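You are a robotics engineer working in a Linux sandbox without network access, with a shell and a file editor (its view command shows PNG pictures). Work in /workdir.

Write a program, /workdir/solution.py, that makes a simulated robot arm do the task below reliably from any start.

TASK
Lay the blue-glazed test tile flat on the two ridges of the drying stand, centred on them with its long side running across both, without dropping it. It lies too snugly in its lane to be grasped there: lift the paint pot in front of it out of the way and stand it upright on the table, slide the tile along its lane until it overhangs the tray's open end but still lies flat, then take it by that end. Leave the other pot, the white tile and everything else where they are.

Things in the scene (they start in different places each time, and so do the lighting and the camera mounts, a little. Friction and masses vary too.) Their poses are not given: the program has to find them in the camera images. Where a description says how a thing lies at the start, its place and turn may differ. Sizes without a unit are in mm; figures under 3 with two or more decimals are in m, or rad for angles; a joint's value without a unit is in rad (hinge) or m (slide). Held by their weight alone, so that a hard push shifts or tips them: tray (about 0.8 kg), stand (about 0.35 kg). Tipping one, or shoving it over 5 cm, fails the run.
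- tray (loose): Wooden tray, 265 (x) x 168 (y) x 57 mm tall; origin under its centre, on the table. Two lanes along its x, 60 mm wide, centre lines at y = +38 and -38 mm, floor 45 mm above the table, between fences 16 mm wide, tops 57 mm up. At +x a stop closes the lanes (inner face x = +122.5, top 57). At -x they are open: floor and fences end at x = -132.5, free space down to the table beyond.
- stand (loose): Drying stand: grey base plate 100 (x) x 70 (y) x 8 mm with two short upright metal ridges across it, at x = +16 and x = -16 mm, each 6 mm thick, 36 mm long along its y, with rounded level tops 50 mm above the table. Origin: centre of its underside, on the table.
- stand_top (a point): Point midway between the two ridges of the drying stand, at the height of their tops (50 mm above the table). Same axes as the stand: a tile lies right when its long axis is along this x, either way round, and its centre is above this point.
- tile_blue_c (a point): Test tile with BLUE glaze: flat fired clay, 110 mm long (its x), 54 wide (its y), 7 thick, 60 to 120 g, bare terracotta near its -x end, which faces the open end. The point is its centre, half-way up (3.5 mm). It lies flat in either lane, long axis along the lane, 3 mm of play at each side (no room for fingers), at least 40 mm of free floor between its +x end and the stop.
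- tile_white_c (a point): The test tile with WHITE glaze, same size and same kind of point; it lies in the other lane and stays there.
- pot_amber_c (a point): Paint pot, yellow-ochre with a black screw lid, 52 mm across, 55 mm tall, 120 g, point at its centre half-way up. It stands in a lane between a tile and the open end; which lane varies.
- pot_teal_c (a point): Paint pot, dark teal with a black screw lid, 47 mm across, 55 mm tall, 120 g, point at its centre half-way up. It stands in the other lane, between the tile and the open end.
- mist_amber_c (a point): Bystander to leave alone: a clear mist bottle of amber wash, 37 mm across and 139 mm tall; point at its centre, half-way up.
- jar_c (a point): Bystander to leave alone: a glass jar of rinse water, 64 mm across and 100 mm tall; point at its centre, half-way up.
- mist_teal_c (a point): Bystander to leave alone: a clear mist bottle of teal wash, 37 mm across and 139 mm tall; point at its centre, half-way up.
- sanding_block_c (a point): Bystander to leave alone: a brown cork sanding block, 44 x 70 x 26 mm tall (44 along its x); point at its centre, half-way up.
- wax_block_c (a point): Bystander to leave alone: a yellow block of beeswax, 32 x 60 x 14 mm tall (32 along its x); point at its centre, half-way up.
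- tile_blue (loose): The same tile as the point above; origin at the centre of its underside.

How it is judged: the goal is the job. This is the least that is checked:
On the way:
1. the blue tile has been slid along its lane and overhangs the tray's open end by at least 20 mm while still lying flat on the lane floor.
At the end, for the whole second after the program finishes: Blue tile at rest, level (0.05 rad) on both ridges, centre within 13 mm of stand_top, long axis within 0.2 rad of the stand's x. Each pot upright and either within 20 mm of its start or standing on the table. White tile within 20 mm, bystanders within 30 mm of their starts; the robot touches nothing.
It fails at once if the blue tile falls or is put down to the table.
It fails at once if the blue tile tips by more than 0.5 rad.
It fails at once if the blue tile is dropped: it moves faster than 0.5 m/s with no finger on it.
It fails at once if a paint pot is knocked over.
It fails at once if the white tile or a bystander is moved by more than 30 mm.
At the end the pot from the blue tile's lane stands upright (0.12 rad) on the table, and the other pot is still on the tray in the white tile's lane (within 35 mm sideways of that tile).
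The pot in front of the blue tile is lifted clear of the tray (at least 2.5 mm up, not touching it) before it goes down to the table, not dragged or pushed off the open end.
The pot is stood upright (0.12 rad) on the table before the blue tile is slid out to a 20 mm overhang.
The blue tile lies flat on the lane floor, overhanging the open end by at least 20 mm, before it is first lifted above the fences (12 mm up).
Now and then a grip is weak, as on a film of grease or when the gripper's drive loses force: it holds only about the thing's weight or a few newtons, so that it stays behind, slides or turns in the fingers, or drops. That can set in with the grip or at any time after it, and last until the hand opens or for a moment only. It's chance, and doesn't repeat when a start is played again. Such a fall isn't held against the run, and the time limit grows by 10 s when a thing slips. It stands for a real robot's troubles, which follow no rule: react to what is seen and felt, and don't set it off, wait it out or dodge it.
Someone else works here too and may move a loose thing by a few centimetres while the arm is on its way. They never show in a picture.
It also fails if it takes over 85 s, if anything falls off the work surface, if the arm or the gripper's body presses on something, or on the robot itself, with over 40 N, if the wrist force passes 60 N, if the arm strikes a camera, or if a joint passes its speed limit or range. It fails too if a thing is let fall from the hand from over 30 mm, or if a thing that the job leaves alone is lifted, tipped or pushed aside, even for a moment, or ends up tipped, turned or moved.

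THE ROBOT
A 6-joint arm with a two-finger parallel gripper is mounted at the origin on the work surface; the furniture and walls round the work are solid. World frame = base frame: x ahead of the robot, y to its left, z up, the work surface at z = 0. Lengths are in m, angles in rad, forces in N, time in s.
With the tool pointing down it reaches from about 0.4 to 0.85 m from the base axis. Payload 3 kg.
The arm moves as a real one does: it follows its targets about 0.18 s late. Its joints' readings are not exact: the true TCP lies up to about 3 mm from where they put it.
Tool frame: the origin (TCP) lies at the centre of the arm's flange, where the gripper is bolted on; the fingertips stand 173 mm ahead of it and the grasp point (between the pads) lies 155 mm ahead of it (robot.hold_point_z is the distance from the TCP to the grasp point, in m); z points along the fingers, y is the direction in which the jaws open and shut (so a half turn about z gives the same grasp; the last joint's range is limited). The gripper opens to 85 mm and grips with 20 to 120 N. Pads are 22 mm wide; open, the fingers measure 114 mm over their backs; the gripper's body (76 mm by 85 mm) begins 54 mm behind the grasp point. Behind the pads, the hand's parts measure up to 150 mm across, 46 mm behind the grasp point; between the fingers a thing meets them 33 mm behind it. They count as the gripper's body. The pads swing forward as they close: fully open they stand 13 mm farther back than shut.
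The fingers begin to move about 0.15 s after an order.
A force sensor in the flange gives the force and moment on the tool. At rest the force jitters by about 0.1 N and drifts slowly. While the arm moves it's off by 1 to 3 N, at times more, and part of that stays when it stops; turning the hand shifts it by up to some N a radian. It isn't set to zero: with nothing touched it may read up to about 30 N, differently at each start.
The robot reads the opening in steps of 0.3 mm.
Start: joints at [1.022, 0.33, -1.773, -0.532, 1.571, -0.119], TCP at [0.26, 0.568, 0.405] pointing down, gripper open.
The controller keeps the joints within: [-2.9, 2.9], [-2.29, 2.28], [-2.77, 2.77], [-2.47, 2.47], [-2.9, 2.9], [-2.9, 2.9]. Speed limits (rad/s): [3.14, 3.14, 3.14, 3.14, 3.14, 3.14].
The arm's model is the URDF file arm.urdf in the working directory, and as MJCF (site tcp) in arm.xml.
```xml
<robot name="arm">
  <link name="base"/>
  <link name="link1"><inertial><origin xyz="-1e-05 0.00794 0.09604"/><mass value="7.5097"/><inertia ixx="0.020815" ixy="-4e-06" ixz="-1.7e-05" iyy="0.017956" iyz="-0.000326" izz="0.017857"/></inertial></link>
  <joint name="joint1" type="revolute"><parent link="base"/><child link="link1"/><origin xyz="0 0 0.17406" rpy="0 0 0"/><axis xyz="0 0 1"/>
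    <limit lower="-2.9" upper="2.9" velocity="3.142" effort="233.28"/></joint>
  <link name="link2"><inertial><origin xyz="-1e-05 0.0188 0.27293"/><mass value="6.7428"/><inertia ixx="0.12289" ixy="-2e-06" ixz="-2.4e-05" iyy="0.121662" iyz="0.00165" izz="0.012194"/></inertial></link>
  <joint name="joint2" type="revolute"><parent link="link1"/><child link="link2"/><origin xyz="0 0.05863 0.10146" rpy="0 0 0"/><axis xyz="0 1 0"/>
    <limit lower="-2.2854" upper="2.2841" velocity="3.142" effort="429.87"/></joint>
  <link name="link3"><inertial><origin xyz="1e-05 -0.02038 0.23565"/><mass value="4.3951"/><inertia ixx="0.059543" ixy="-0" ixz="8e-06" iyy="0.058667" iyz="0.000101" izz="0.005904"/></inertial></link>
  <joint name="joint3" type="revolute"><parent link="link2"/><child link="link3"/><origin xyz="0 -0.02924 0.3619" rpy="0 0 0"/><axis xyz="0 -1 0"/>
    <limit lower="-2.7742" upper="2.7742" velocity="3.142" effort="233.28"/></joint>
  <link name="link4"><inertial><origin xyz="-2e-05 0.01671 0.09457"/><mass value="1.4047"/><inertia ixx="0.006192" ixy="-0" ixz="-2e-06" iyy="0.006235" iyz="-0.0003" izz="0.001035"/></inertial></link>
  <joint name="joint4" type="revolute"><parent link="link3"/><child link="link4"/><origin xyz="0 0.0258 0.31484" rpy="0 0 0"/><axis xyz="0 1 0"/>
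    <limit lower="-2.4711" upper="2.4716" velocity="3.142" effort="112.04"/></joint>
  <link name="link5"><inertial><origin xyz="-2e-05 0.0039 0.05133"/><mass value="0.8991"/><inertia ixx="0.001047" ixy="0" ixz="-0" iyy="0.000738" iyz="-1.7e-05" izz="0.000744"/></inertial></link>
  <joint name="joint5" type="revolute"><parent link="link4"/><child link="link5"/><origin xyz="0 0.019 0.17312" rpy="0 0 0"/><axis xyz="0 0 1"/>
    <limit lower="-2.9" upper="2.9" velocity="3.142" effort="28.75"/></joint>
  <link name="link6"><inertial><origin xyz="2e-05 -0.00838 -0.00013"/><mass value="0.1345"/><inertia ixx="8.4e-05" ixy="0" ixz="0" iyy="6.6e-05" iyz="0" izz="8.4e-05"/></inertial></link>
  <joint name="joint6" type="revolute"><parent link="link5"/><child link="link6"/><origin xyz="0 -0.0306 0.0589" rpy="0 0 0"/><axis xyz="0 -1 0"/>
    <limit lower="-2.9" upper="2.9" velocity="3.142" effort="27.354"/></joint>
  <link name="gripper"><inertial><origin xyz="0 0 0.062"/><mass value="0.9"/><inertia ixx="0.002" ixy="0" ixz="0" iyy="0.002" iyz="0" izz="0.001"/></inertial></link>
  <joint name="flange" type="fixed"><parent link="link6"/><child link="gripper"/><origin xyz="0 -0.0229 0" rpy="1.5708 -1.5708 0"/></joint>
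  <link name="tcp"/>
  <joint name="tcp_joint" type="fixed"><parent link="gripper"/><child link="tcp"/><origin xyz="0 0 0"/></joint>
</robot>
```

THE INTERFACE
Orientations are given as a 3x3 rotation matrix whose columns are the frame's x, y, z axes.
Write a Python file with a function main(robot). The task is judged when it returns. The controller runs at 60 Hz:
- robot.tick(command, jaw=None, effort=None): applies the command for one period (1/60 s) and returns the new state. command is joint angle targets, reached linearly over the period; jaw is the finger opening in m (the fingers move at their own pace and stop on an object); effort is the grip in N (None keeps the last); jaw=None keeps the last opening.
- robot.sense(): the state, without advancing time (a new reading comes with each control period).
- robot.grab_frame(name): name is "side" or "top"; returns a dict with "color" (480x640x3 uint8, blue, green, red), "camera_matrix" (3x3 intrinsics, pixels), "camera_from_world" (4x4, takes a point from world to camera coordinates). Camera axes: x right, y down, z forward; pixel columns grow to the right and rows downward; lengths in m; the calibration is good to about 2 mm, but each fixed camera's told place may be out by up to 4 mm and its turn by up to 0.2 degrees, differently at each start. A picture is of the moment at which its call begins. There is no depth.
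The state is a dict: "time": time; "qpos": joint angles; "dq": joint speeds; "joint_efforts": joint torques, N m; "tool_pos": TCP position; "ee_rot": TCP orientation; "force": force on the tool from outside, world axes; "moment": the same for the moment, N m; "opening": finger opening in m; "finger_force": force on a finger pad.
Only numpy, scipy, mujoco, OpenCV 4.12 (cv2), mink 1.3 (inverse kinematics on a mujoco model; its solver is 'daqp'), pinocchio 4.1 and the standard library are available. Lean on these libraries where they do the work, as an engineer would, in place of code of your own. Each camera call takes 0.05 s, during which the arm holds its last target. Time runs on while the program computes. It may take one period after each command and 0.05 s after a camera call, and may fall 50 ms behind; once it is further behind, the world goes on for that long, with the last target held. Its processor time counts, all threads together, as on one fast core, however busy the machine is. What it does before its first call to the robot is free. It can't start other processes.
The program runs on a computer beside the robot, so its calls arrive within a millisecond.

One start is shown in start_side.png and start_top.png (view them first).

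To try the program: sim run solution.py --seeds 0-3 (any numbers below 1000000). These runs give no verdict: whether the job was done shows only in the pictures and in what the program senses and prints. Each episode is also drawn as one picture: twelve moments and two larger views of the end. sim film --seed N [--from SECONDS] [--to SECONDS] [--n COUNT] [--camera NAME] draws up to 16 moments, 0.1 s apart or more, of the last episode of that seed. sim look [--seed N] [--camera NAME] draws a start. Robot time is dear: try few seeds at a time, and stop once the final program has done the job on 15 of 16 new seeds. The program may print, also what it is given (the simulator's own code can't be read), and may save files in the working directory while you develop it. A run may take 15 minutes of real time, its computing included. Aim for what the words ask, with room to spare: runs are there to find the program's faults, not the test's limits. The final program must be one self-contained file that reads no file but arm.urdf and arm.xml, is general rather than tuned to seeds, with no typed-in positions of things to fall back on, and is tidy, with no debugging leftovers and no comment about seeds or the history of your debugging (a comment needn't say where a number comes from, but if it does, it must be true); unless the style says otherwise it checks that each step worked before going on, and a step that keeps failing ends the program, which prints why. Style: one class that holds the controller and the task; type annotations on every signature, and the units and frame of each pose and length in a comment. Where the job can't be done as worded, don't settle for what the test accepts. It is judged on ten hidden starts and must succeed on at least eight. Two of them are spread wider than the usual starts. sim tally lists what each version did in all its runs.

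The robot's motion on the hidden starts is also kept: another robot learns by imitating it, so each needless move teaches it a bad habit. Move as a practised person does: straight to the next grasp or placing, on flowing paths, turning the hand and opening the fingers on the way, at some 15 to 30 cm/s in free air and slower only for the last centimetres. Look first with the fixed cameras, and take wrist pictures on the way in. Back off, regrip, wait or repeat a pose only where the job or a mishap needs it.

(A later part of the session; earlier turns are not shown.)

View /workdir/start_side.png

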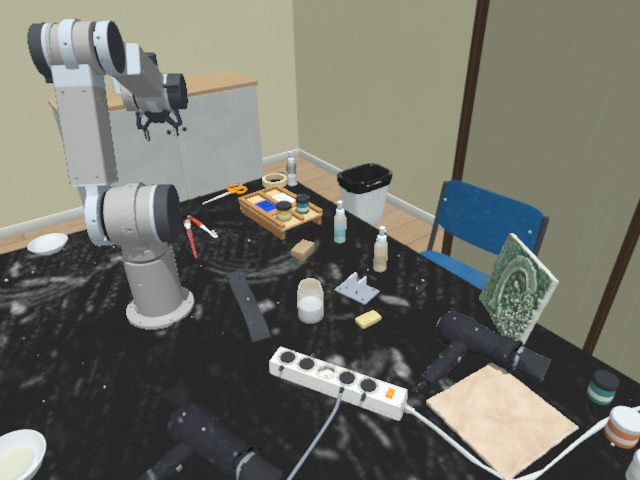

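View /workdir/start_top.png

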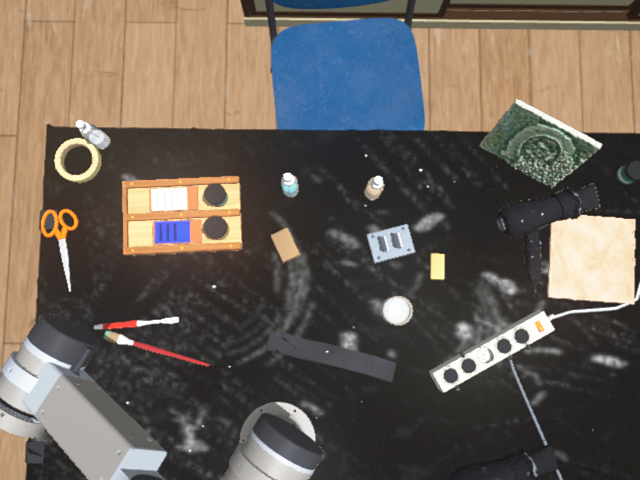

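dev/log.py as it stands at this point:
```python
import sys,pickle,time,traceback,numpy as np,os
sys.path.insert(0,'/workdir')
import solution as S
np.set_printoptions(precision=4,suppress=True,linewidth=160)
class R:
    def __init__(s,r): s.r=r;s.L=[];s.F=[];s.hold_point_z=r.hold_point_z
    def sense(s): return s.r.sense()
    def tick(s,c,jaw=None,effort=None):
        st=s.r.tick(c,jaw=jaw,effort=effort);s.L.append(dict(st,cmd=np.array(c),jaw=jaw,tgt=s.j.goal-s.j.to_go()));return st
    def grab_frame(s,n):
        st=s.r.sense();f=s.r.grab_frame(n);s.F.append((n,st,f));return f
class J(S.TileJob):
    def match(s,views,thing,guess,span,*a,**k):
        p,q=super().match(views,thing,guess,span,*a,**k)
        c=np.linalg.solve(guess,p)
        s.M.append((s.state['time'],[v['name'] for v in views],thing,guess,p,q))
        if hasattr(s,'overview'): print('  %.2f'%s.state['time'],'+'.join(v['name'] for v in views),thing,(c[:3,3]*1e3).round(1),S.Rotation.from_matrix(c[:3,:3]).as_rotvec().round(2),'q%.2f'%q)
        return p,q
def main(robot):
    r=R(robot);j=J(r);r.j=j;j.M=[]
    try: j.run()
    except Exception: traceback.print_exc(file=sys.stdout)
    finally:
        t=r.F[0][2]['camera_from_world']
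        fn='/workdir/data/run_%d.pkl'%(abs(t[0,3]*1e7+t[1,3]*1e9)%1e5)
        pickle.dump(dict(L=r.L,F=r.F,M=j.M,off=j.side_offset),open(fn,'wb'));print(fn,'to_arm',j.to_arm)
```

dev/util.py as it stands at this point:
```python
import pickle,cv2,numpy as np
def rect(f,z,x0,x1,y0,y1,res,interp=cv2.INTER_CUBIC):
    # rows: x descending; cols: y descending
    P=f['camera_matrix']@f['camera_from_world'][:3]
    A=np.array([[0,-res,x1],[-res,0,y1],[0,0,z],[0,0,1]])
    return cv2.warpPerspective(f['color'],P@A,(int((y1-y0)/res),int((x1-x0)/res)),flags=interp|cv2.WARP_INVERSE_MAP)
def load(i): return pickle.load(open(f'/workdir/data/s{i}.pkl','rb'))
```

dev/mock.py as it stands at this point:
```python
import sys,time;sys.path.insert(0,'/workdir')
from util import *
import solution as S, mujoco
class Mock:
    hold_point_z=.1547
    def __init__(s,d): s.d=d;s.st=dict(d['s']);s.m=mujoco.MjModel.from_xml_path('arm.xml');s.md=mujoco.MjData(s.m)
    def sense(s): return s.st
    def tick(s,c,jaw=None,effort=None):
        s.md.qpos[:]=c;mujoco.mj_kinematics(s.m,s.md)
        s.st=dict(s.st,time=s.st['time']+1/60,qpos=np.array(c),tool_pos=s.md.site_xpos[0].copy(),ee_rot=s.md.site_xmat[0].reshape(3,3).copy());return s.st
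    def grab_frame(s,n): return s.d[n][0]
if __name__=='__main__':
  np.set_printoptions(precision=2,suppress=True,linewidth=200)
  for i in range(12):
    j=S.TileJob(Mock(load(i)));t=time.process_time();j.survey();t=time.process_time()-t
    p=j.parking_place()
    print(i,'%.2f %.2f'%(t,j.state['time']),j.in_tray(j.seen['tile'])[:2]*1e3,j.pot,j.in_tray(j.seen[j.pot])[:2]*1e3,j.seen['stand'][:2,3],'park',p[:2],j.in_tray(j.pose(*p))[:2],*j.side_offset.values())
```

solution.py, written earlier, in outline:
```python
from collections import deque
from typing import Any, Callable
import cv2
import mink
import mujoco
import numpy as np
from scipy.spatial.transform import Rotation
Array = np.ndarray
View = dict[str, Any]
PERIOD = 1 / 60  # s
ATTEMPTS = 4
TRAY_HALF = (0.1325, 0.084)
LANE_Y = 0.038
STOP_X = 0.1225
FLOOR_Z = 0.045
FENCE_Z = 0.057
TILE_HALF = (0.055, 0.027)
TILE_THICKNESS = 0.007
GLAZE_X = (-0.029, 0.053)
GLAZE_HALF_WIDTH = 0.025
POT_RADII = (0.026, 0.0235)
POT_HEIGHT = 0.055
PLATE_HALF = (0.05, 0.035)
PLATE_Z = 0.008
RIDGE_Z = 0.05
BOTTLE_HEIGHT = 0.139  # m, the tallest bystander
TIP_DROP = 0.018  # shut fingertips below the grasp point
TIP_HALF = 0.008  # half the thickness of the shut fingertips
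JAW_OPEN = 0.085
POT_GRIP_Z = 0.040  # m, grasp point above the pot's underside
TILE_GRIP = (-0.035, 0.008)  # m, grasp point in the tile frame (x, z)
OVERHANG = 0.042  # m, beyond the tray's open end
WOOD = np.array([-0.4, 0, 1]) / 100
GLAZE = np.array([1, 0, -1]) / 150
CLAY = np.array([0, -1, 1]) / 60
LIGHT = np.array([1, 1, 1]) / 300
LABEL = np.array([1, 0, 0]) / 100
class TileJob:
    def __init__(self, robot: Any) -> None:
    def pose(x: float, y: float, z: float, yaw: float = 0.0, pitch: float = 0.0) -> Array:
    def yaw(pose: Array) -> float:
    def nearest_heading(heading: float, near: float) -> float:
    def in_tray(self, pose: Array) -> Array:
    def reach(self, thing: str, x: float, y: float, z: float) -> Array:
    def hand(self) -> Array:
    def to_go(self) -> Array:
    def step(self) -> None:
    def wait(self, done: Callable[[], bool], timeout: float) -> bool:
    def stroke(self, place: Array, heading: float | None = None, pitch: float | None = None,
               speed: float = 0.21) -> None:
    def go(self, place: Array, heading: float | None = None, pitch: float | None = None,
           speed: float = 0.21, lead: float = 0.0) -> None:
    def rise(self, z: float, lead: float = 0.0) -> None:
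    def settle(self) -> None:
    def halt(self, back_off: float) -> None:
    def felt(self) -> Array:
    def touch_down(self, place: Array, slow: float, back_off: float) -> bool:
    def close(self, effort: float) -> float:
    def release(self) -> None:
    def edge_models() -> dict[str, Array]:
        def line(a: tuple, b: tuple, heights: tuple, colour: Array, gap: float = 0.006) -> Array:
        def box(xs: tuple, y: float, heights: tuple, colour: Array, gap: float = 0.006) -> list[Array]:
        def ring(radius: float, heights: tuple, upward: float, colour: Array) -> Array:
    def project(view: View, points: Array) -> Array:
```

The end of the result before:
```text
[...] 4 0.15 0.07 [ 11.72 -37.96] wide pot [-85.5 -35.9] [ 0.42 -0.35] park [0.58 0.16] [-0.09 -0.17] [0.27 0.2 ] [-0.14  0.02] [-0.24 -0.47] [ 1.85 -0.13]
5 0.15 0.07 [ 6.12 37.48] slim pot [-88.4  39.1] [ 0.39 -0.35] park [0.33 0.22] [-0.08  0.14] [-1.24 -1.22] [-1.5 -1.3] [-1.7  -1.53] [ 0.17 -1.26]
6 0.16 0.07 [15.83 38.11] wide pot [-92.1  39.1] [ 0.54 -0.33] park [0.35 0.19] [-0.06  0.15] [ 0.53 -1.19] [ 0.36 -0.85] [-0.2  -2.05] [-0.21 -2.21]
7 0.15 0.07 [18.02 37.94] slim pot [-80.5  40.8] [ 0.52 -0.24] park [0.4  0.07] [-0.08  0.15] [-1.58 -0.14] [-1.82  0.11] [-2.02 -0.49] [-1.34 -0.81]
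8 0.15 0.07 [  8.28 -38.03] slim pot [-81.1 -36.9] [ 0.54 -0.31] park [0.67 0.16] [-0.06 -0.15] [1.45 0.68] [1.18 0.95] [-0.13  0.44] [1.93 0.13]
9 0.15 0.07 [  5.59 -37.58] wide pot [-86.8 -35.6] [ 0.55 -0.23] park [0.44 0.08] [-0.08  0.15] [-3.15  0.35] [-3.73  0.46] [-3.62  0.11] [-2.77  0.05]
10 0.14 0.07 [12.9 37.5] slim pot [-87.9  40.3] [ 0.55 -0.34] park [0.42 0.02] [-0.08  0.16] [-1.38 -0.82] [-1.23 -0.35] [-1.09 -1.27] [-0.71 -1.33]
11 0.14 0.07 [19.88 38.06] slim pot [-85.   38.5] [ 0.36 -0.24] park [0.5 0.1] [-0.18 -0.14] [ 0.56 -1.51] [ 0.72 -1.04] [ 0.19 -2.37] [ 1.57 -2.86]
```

```bash
cd /workdir; time sim run dev/log.py --seeds 0-1
```

```text
seed 0: stopped at 12.60 s: the force at the wrist passed 60 N (12.6 s, 0.09 s of it while the program computed)
  peaks (forces smoothed over 0.04 s; joint_speed as a share of its limit): {'wrist_N': 61.79, 'joint_speed': 0.71}
  printed:
      2.09 top+side tray [ 0. -0.  0.] [0. 0. 0.] q0.37
      2.09 top+side tile [-0.  -0.5  0. ] [0. 0. 0.] q0.38
      2.09 top+side slim pot [0.  0.5 0. ] [0. 0. 0.] q0.30
    pot 0.044975
    touch True [ 0.524   0.036   0.0414 -0.2935  0.    ]
      7.44 top+side tray [-0.5 -0.   0. ] [0. 0. 0.] q0.36
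      7.44 top+side tile [-2.6  0.5  0. ] [0. 0. 0.] q0.45
    floor True [ 0.4324  0.3469  0.0644 -0.2935  0.    ]
      9.78 side tile [-2.1 -2.6  0. ] [0.   0.   0.01] q0.40
      9.84 top tile [ 2.4 -3.1  0. ] [0. 0. 0.] q0.47
      10.49 side tile [-2.3 -3.1  0. ] [0.   0.   0.02] q0.43
      10.56 top tile [ 2.7 -3.1  0. ] [0. 0. 0.] q0.49
      11.84 top+side tray [-15.   -1.6   0. ] [0.   0.   0.04] q0.36
      11.84 top+side tile [17.8  2.6  0. ] [ 0.  0. -0.] q0.43
    /workdir/data/run_89979.pkl to_arm [0. 0. 0.]
seed 1: stopped at 14.64 s: the force at the wrist passed 60 N (14.64 s, 0.09 s of it while the program computed)
  peaks (forces smoothed over 0.04 s; joint_speed as a share of its limit): {'wrist_N': 60.0, 'joint_speed': 0.55}
  printed:
      2.73 top+side tray [-0.5  0.   0. ] [ 0.  0. -0.] q0.38
      2.73 top+side tile [0.  0.5 0. ] [ 0.  0. -0.] q0.37
      2.73 top+side wide pot [ 0. -0.  0.] [ 0.  0. -0.] q0.22
    pot 0.049087000000000006
    touch False [0.64   0.112  0.033  0.2702 0.    ]
      7.72 top+side tray [-0.6  0.   0. ] [ 0.  0. -0.] q0.36
      7.72 top+side tile [1.1 0.5 0. ] [ 0.  0. -0.] q0.42
    floor True [0.4669 0.2351 0.0645 0.2702 0.    ]
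      10.03 side tile [-13.4   3.1   0. ] [0.   0.   0.02] q0.33
      10.09 top tile [-11.1   3.1   0. ] [0.   0.   0.03] q0.29
      11.16 side tile [-11.5   3.1   0. ] [0.   0.   0.05] q0.23
      11.22 top tile [-10.5   3.1   0. ] [ 0.    0.   -0.05] q0.16
      13.49 top+side tray [-51.6   4.5   0. ] [ 0.    0.   -0.17] q0.12
      13.49 top+side tile [-10.6   3.1   0. ] [ 0.  0. -0.] q0.20
    /workdir/data/run_61612.pkl to_arm [0. 0. 0.]
seed 0 drawn, picture: /workdir/pics/film_14_0.png
seed 1 drawn, picture: /workdir/pics/film_14_1.png
2 run

real	0m31.287s
user	0m0.026s
sys	0m0.008s
```

View /workdir/pics/film_14_0.png

```bash
cd /workdir; cat > dev/show.py <<'E'
import sys;sys.path.insert(0,'/workdir')
from util import *
import solution as S
from mock import Mock
def frames(fn,idx=None,mask=True,sc=3,out='z'):
    d=pickle.load(open(f'/workdir/data/run_{fn}.pkl','rb'));ims=[]
    for k,(n,st,f) in enumerate(d['F']):
        if idx and k not in idx: continue
        j=S.TileJob(Mock({'s':st,n:[f]}));v=j.look(n)
        c=j.project(v,v['hand'][:3,3]*[1,1,.5]).astype(int)
        im=cv2.resize(f['color'],None,fx=sc,fy=sc,interpolation=cv2.INTER_CUBIC)
        if mask:
            m=cv2.resize(v['image'][...,3],None,fx=sc,fy=sc)>.5
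            cv2.drawContours(im,cv2.findContours(np.uint8(m),cv2.RETR_LIST,1)[0],-1,(0,255,0),1)
        im=cv2.getRectSubPix(im,(400,380),(float(c[0]*sc),float(c[1]*sc)))
        cv2.putText(im,'%d %.2f'%(k,st['time']),(5,20),0,.7,(0,0,255),2);ims.append(im)
    while len(ims)%4: ims.append(ims[0]*0)
    cv2.imwrite(f'/workdir/pics/{out}.png',np.vstack([np.hstack(ims[i:i+4]) for i in range(0,len(ims),4)]))
def plot(fn,t0=0,t1=99,out='z2'):
    L=[s for s in pickle.load(open(f'/workdir/data/run_{fn}.pkl','rb'))['L'] if t0<=s['time']<=t1]
    g=lambda k:np.array([s[k] for s in L]);t=g('time');h=g('tool_pos')+g('ee_rot')[:,:,2]*.1547
    P=[('z mm',np.c_[h[:,2],g('tgt')[:,2]]*1e3),('speed',np.c_[np.linalg.norm(np.gradient(h,t,axis=0),axis=1)]),('F',np.clip(g('force')-g('force')[0],-15,15)),('M',np.clip(g('moment')-g('moment')[0],-1,1)),('open,ff',np.c_[g('opening')*1e3,g('finger_force')])]
    W,H=1600,250;ims=[]
    for n,Y in P:
        im=np.full((H,W,3),255,np.uint8);lo,hi=Y.min(),Y.max()+1e-9;X=(t-t[0])/(t[-1]-t[0])*(W-70)+60
        for a in np.arange(np.ceil(t[0]),t[-1],1 if t[-1]-t[0]>5 else .25):
            x=int(np.interp(a,t,X));cv2.line(im,(x,0),(x,H),(225,)*3);cv2.putText(im,'%g'%a,(x,H-2),0,.4,(0,0,0))
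        for a in np.linspace(lo,hi,6):
            y=int(H-15-(a-lo)/(hi-lo)*(H-30));cv2.line(im,(60,y),(W,y),(225,)*3);cv2.putText(im,'%.3g'%a,(0,y),0,.4,(0,0,0))
        for y,c in zip(Y.T,[(0,0,255),(0,160,0),(255,0,0)]): cv2.polylines(im,[np.int32(np.c_[X,H-15-(y-lo)/(hi-lo)*(H-30)])],0,c,1,16)
        cv2.putText(im,n,(70,14),0,.5,(0,0,0));ims.append(im)
    cv2.imwrite(f'/workdir/pics/{out}.png',np.vstack(ims))
E
cd dev; python -c "
from show import *
frames(89979,range(2,14));plot(89979);frames(61612,range(2,14),out='z3');plot(61612,out='z4')"
```

View /workdir/pics/z.png

View /workdir/pics/z2.png

View /workdir/pics/z3.png

View /workdir/pics/z4.png

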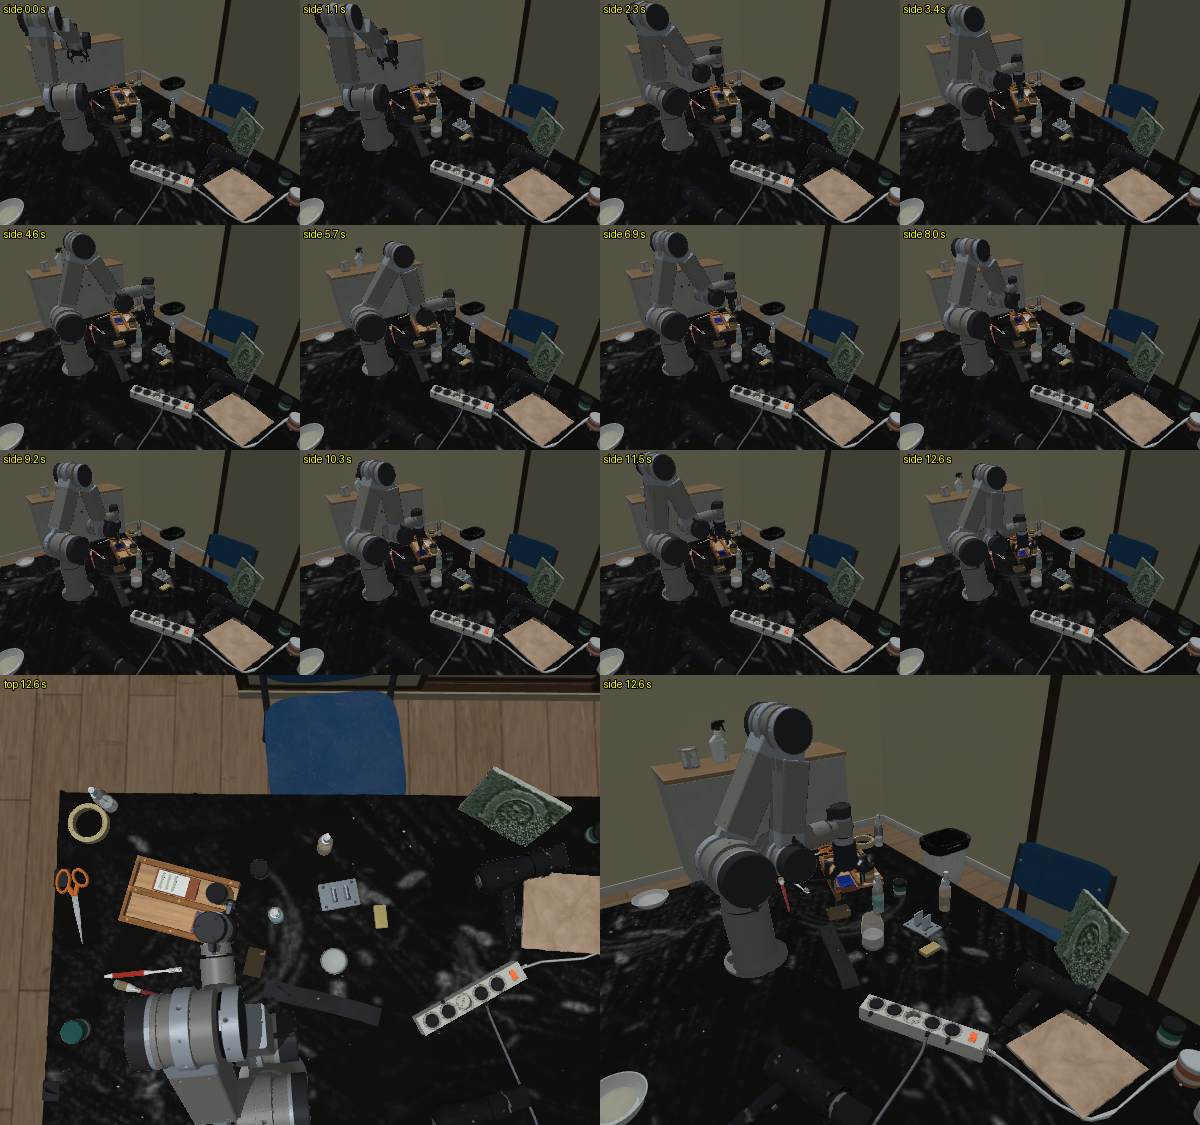

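```text
Traceback (most recent call last):
  File "<string>", line 3, in <module>
    frames(89979,range(2,14));plot(89979);frames(61612,range(2,14),out='z3');plot(61612,out='z4')
    ~~~~~~^^^^^^^^^^^^^^^^^^^
  File "/workdir/dev/show.py", line 9, in frames
    j=S.TileJob(Mock({'s':st,n:[f]}));v=j.look(n)
                ~~~~^^^^^^^^^^^^^^^^
  File "/workdir/dev/mock.py", line 6, in __init__
    def __init__(s,d): s.d=d;s.st=dict(d['s']);s.m=mujoco.MjModel.from_xml_path('arm.xml');s.md=mujoco.MjData(s.m)
                                                   ~~~~~~~~~~~~~~~~~~~~~~~~~~~~^^^^^^^^^^^
ValueError: ParseXML: Error opening file 'arm.xml'
```

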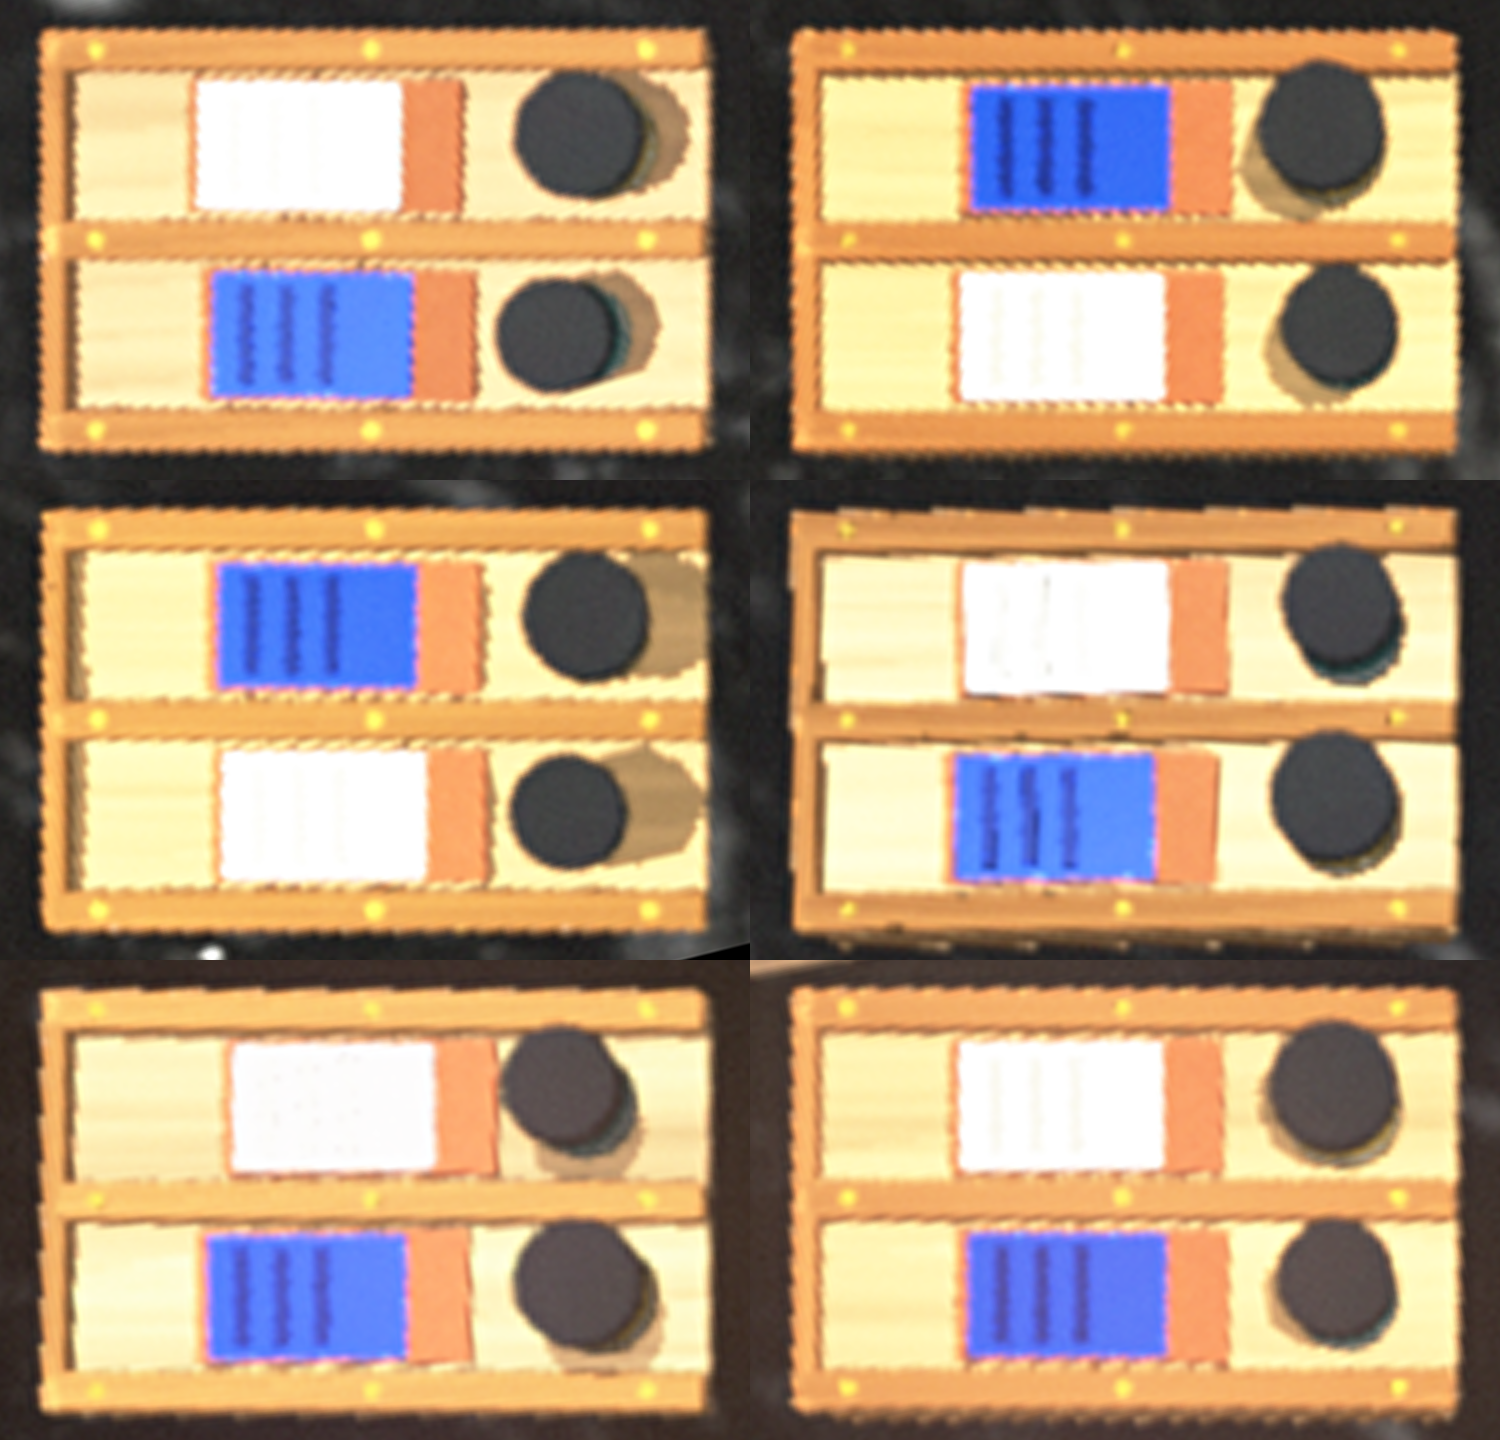

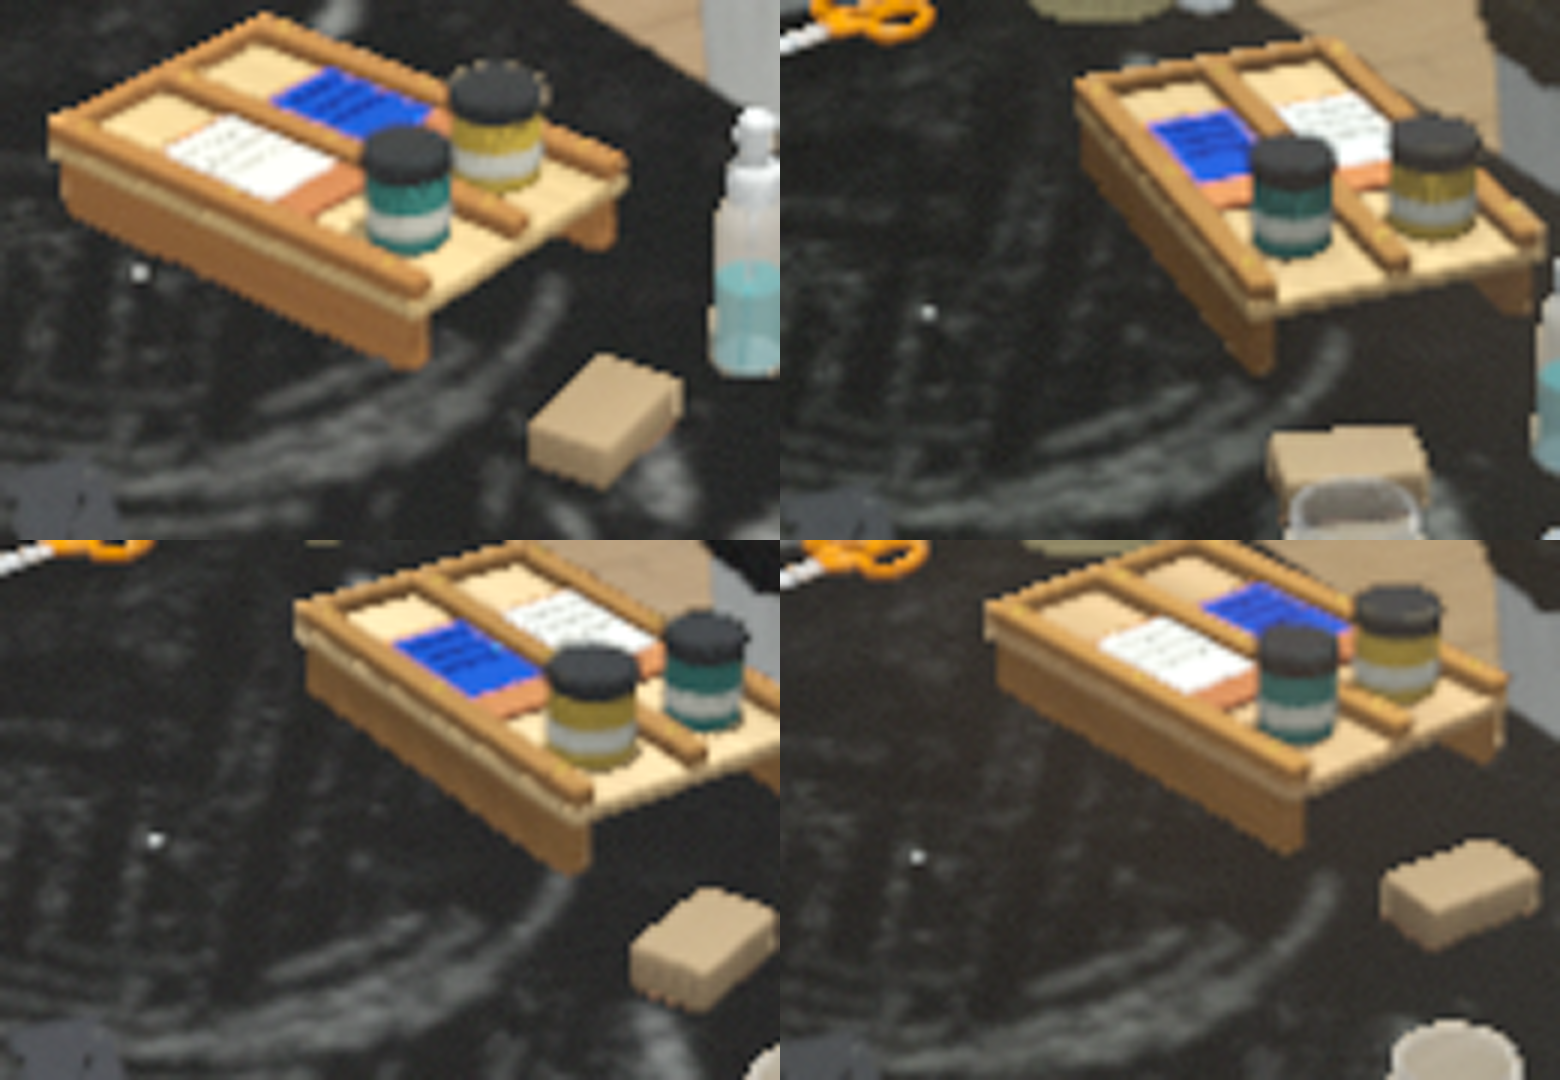

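```text
The path /workdir/pics/z3.png does not exist. Please provide a valid path.
```

```text
The path /workdir/pics/z4.png does not exist. Please provide a valid path.
```

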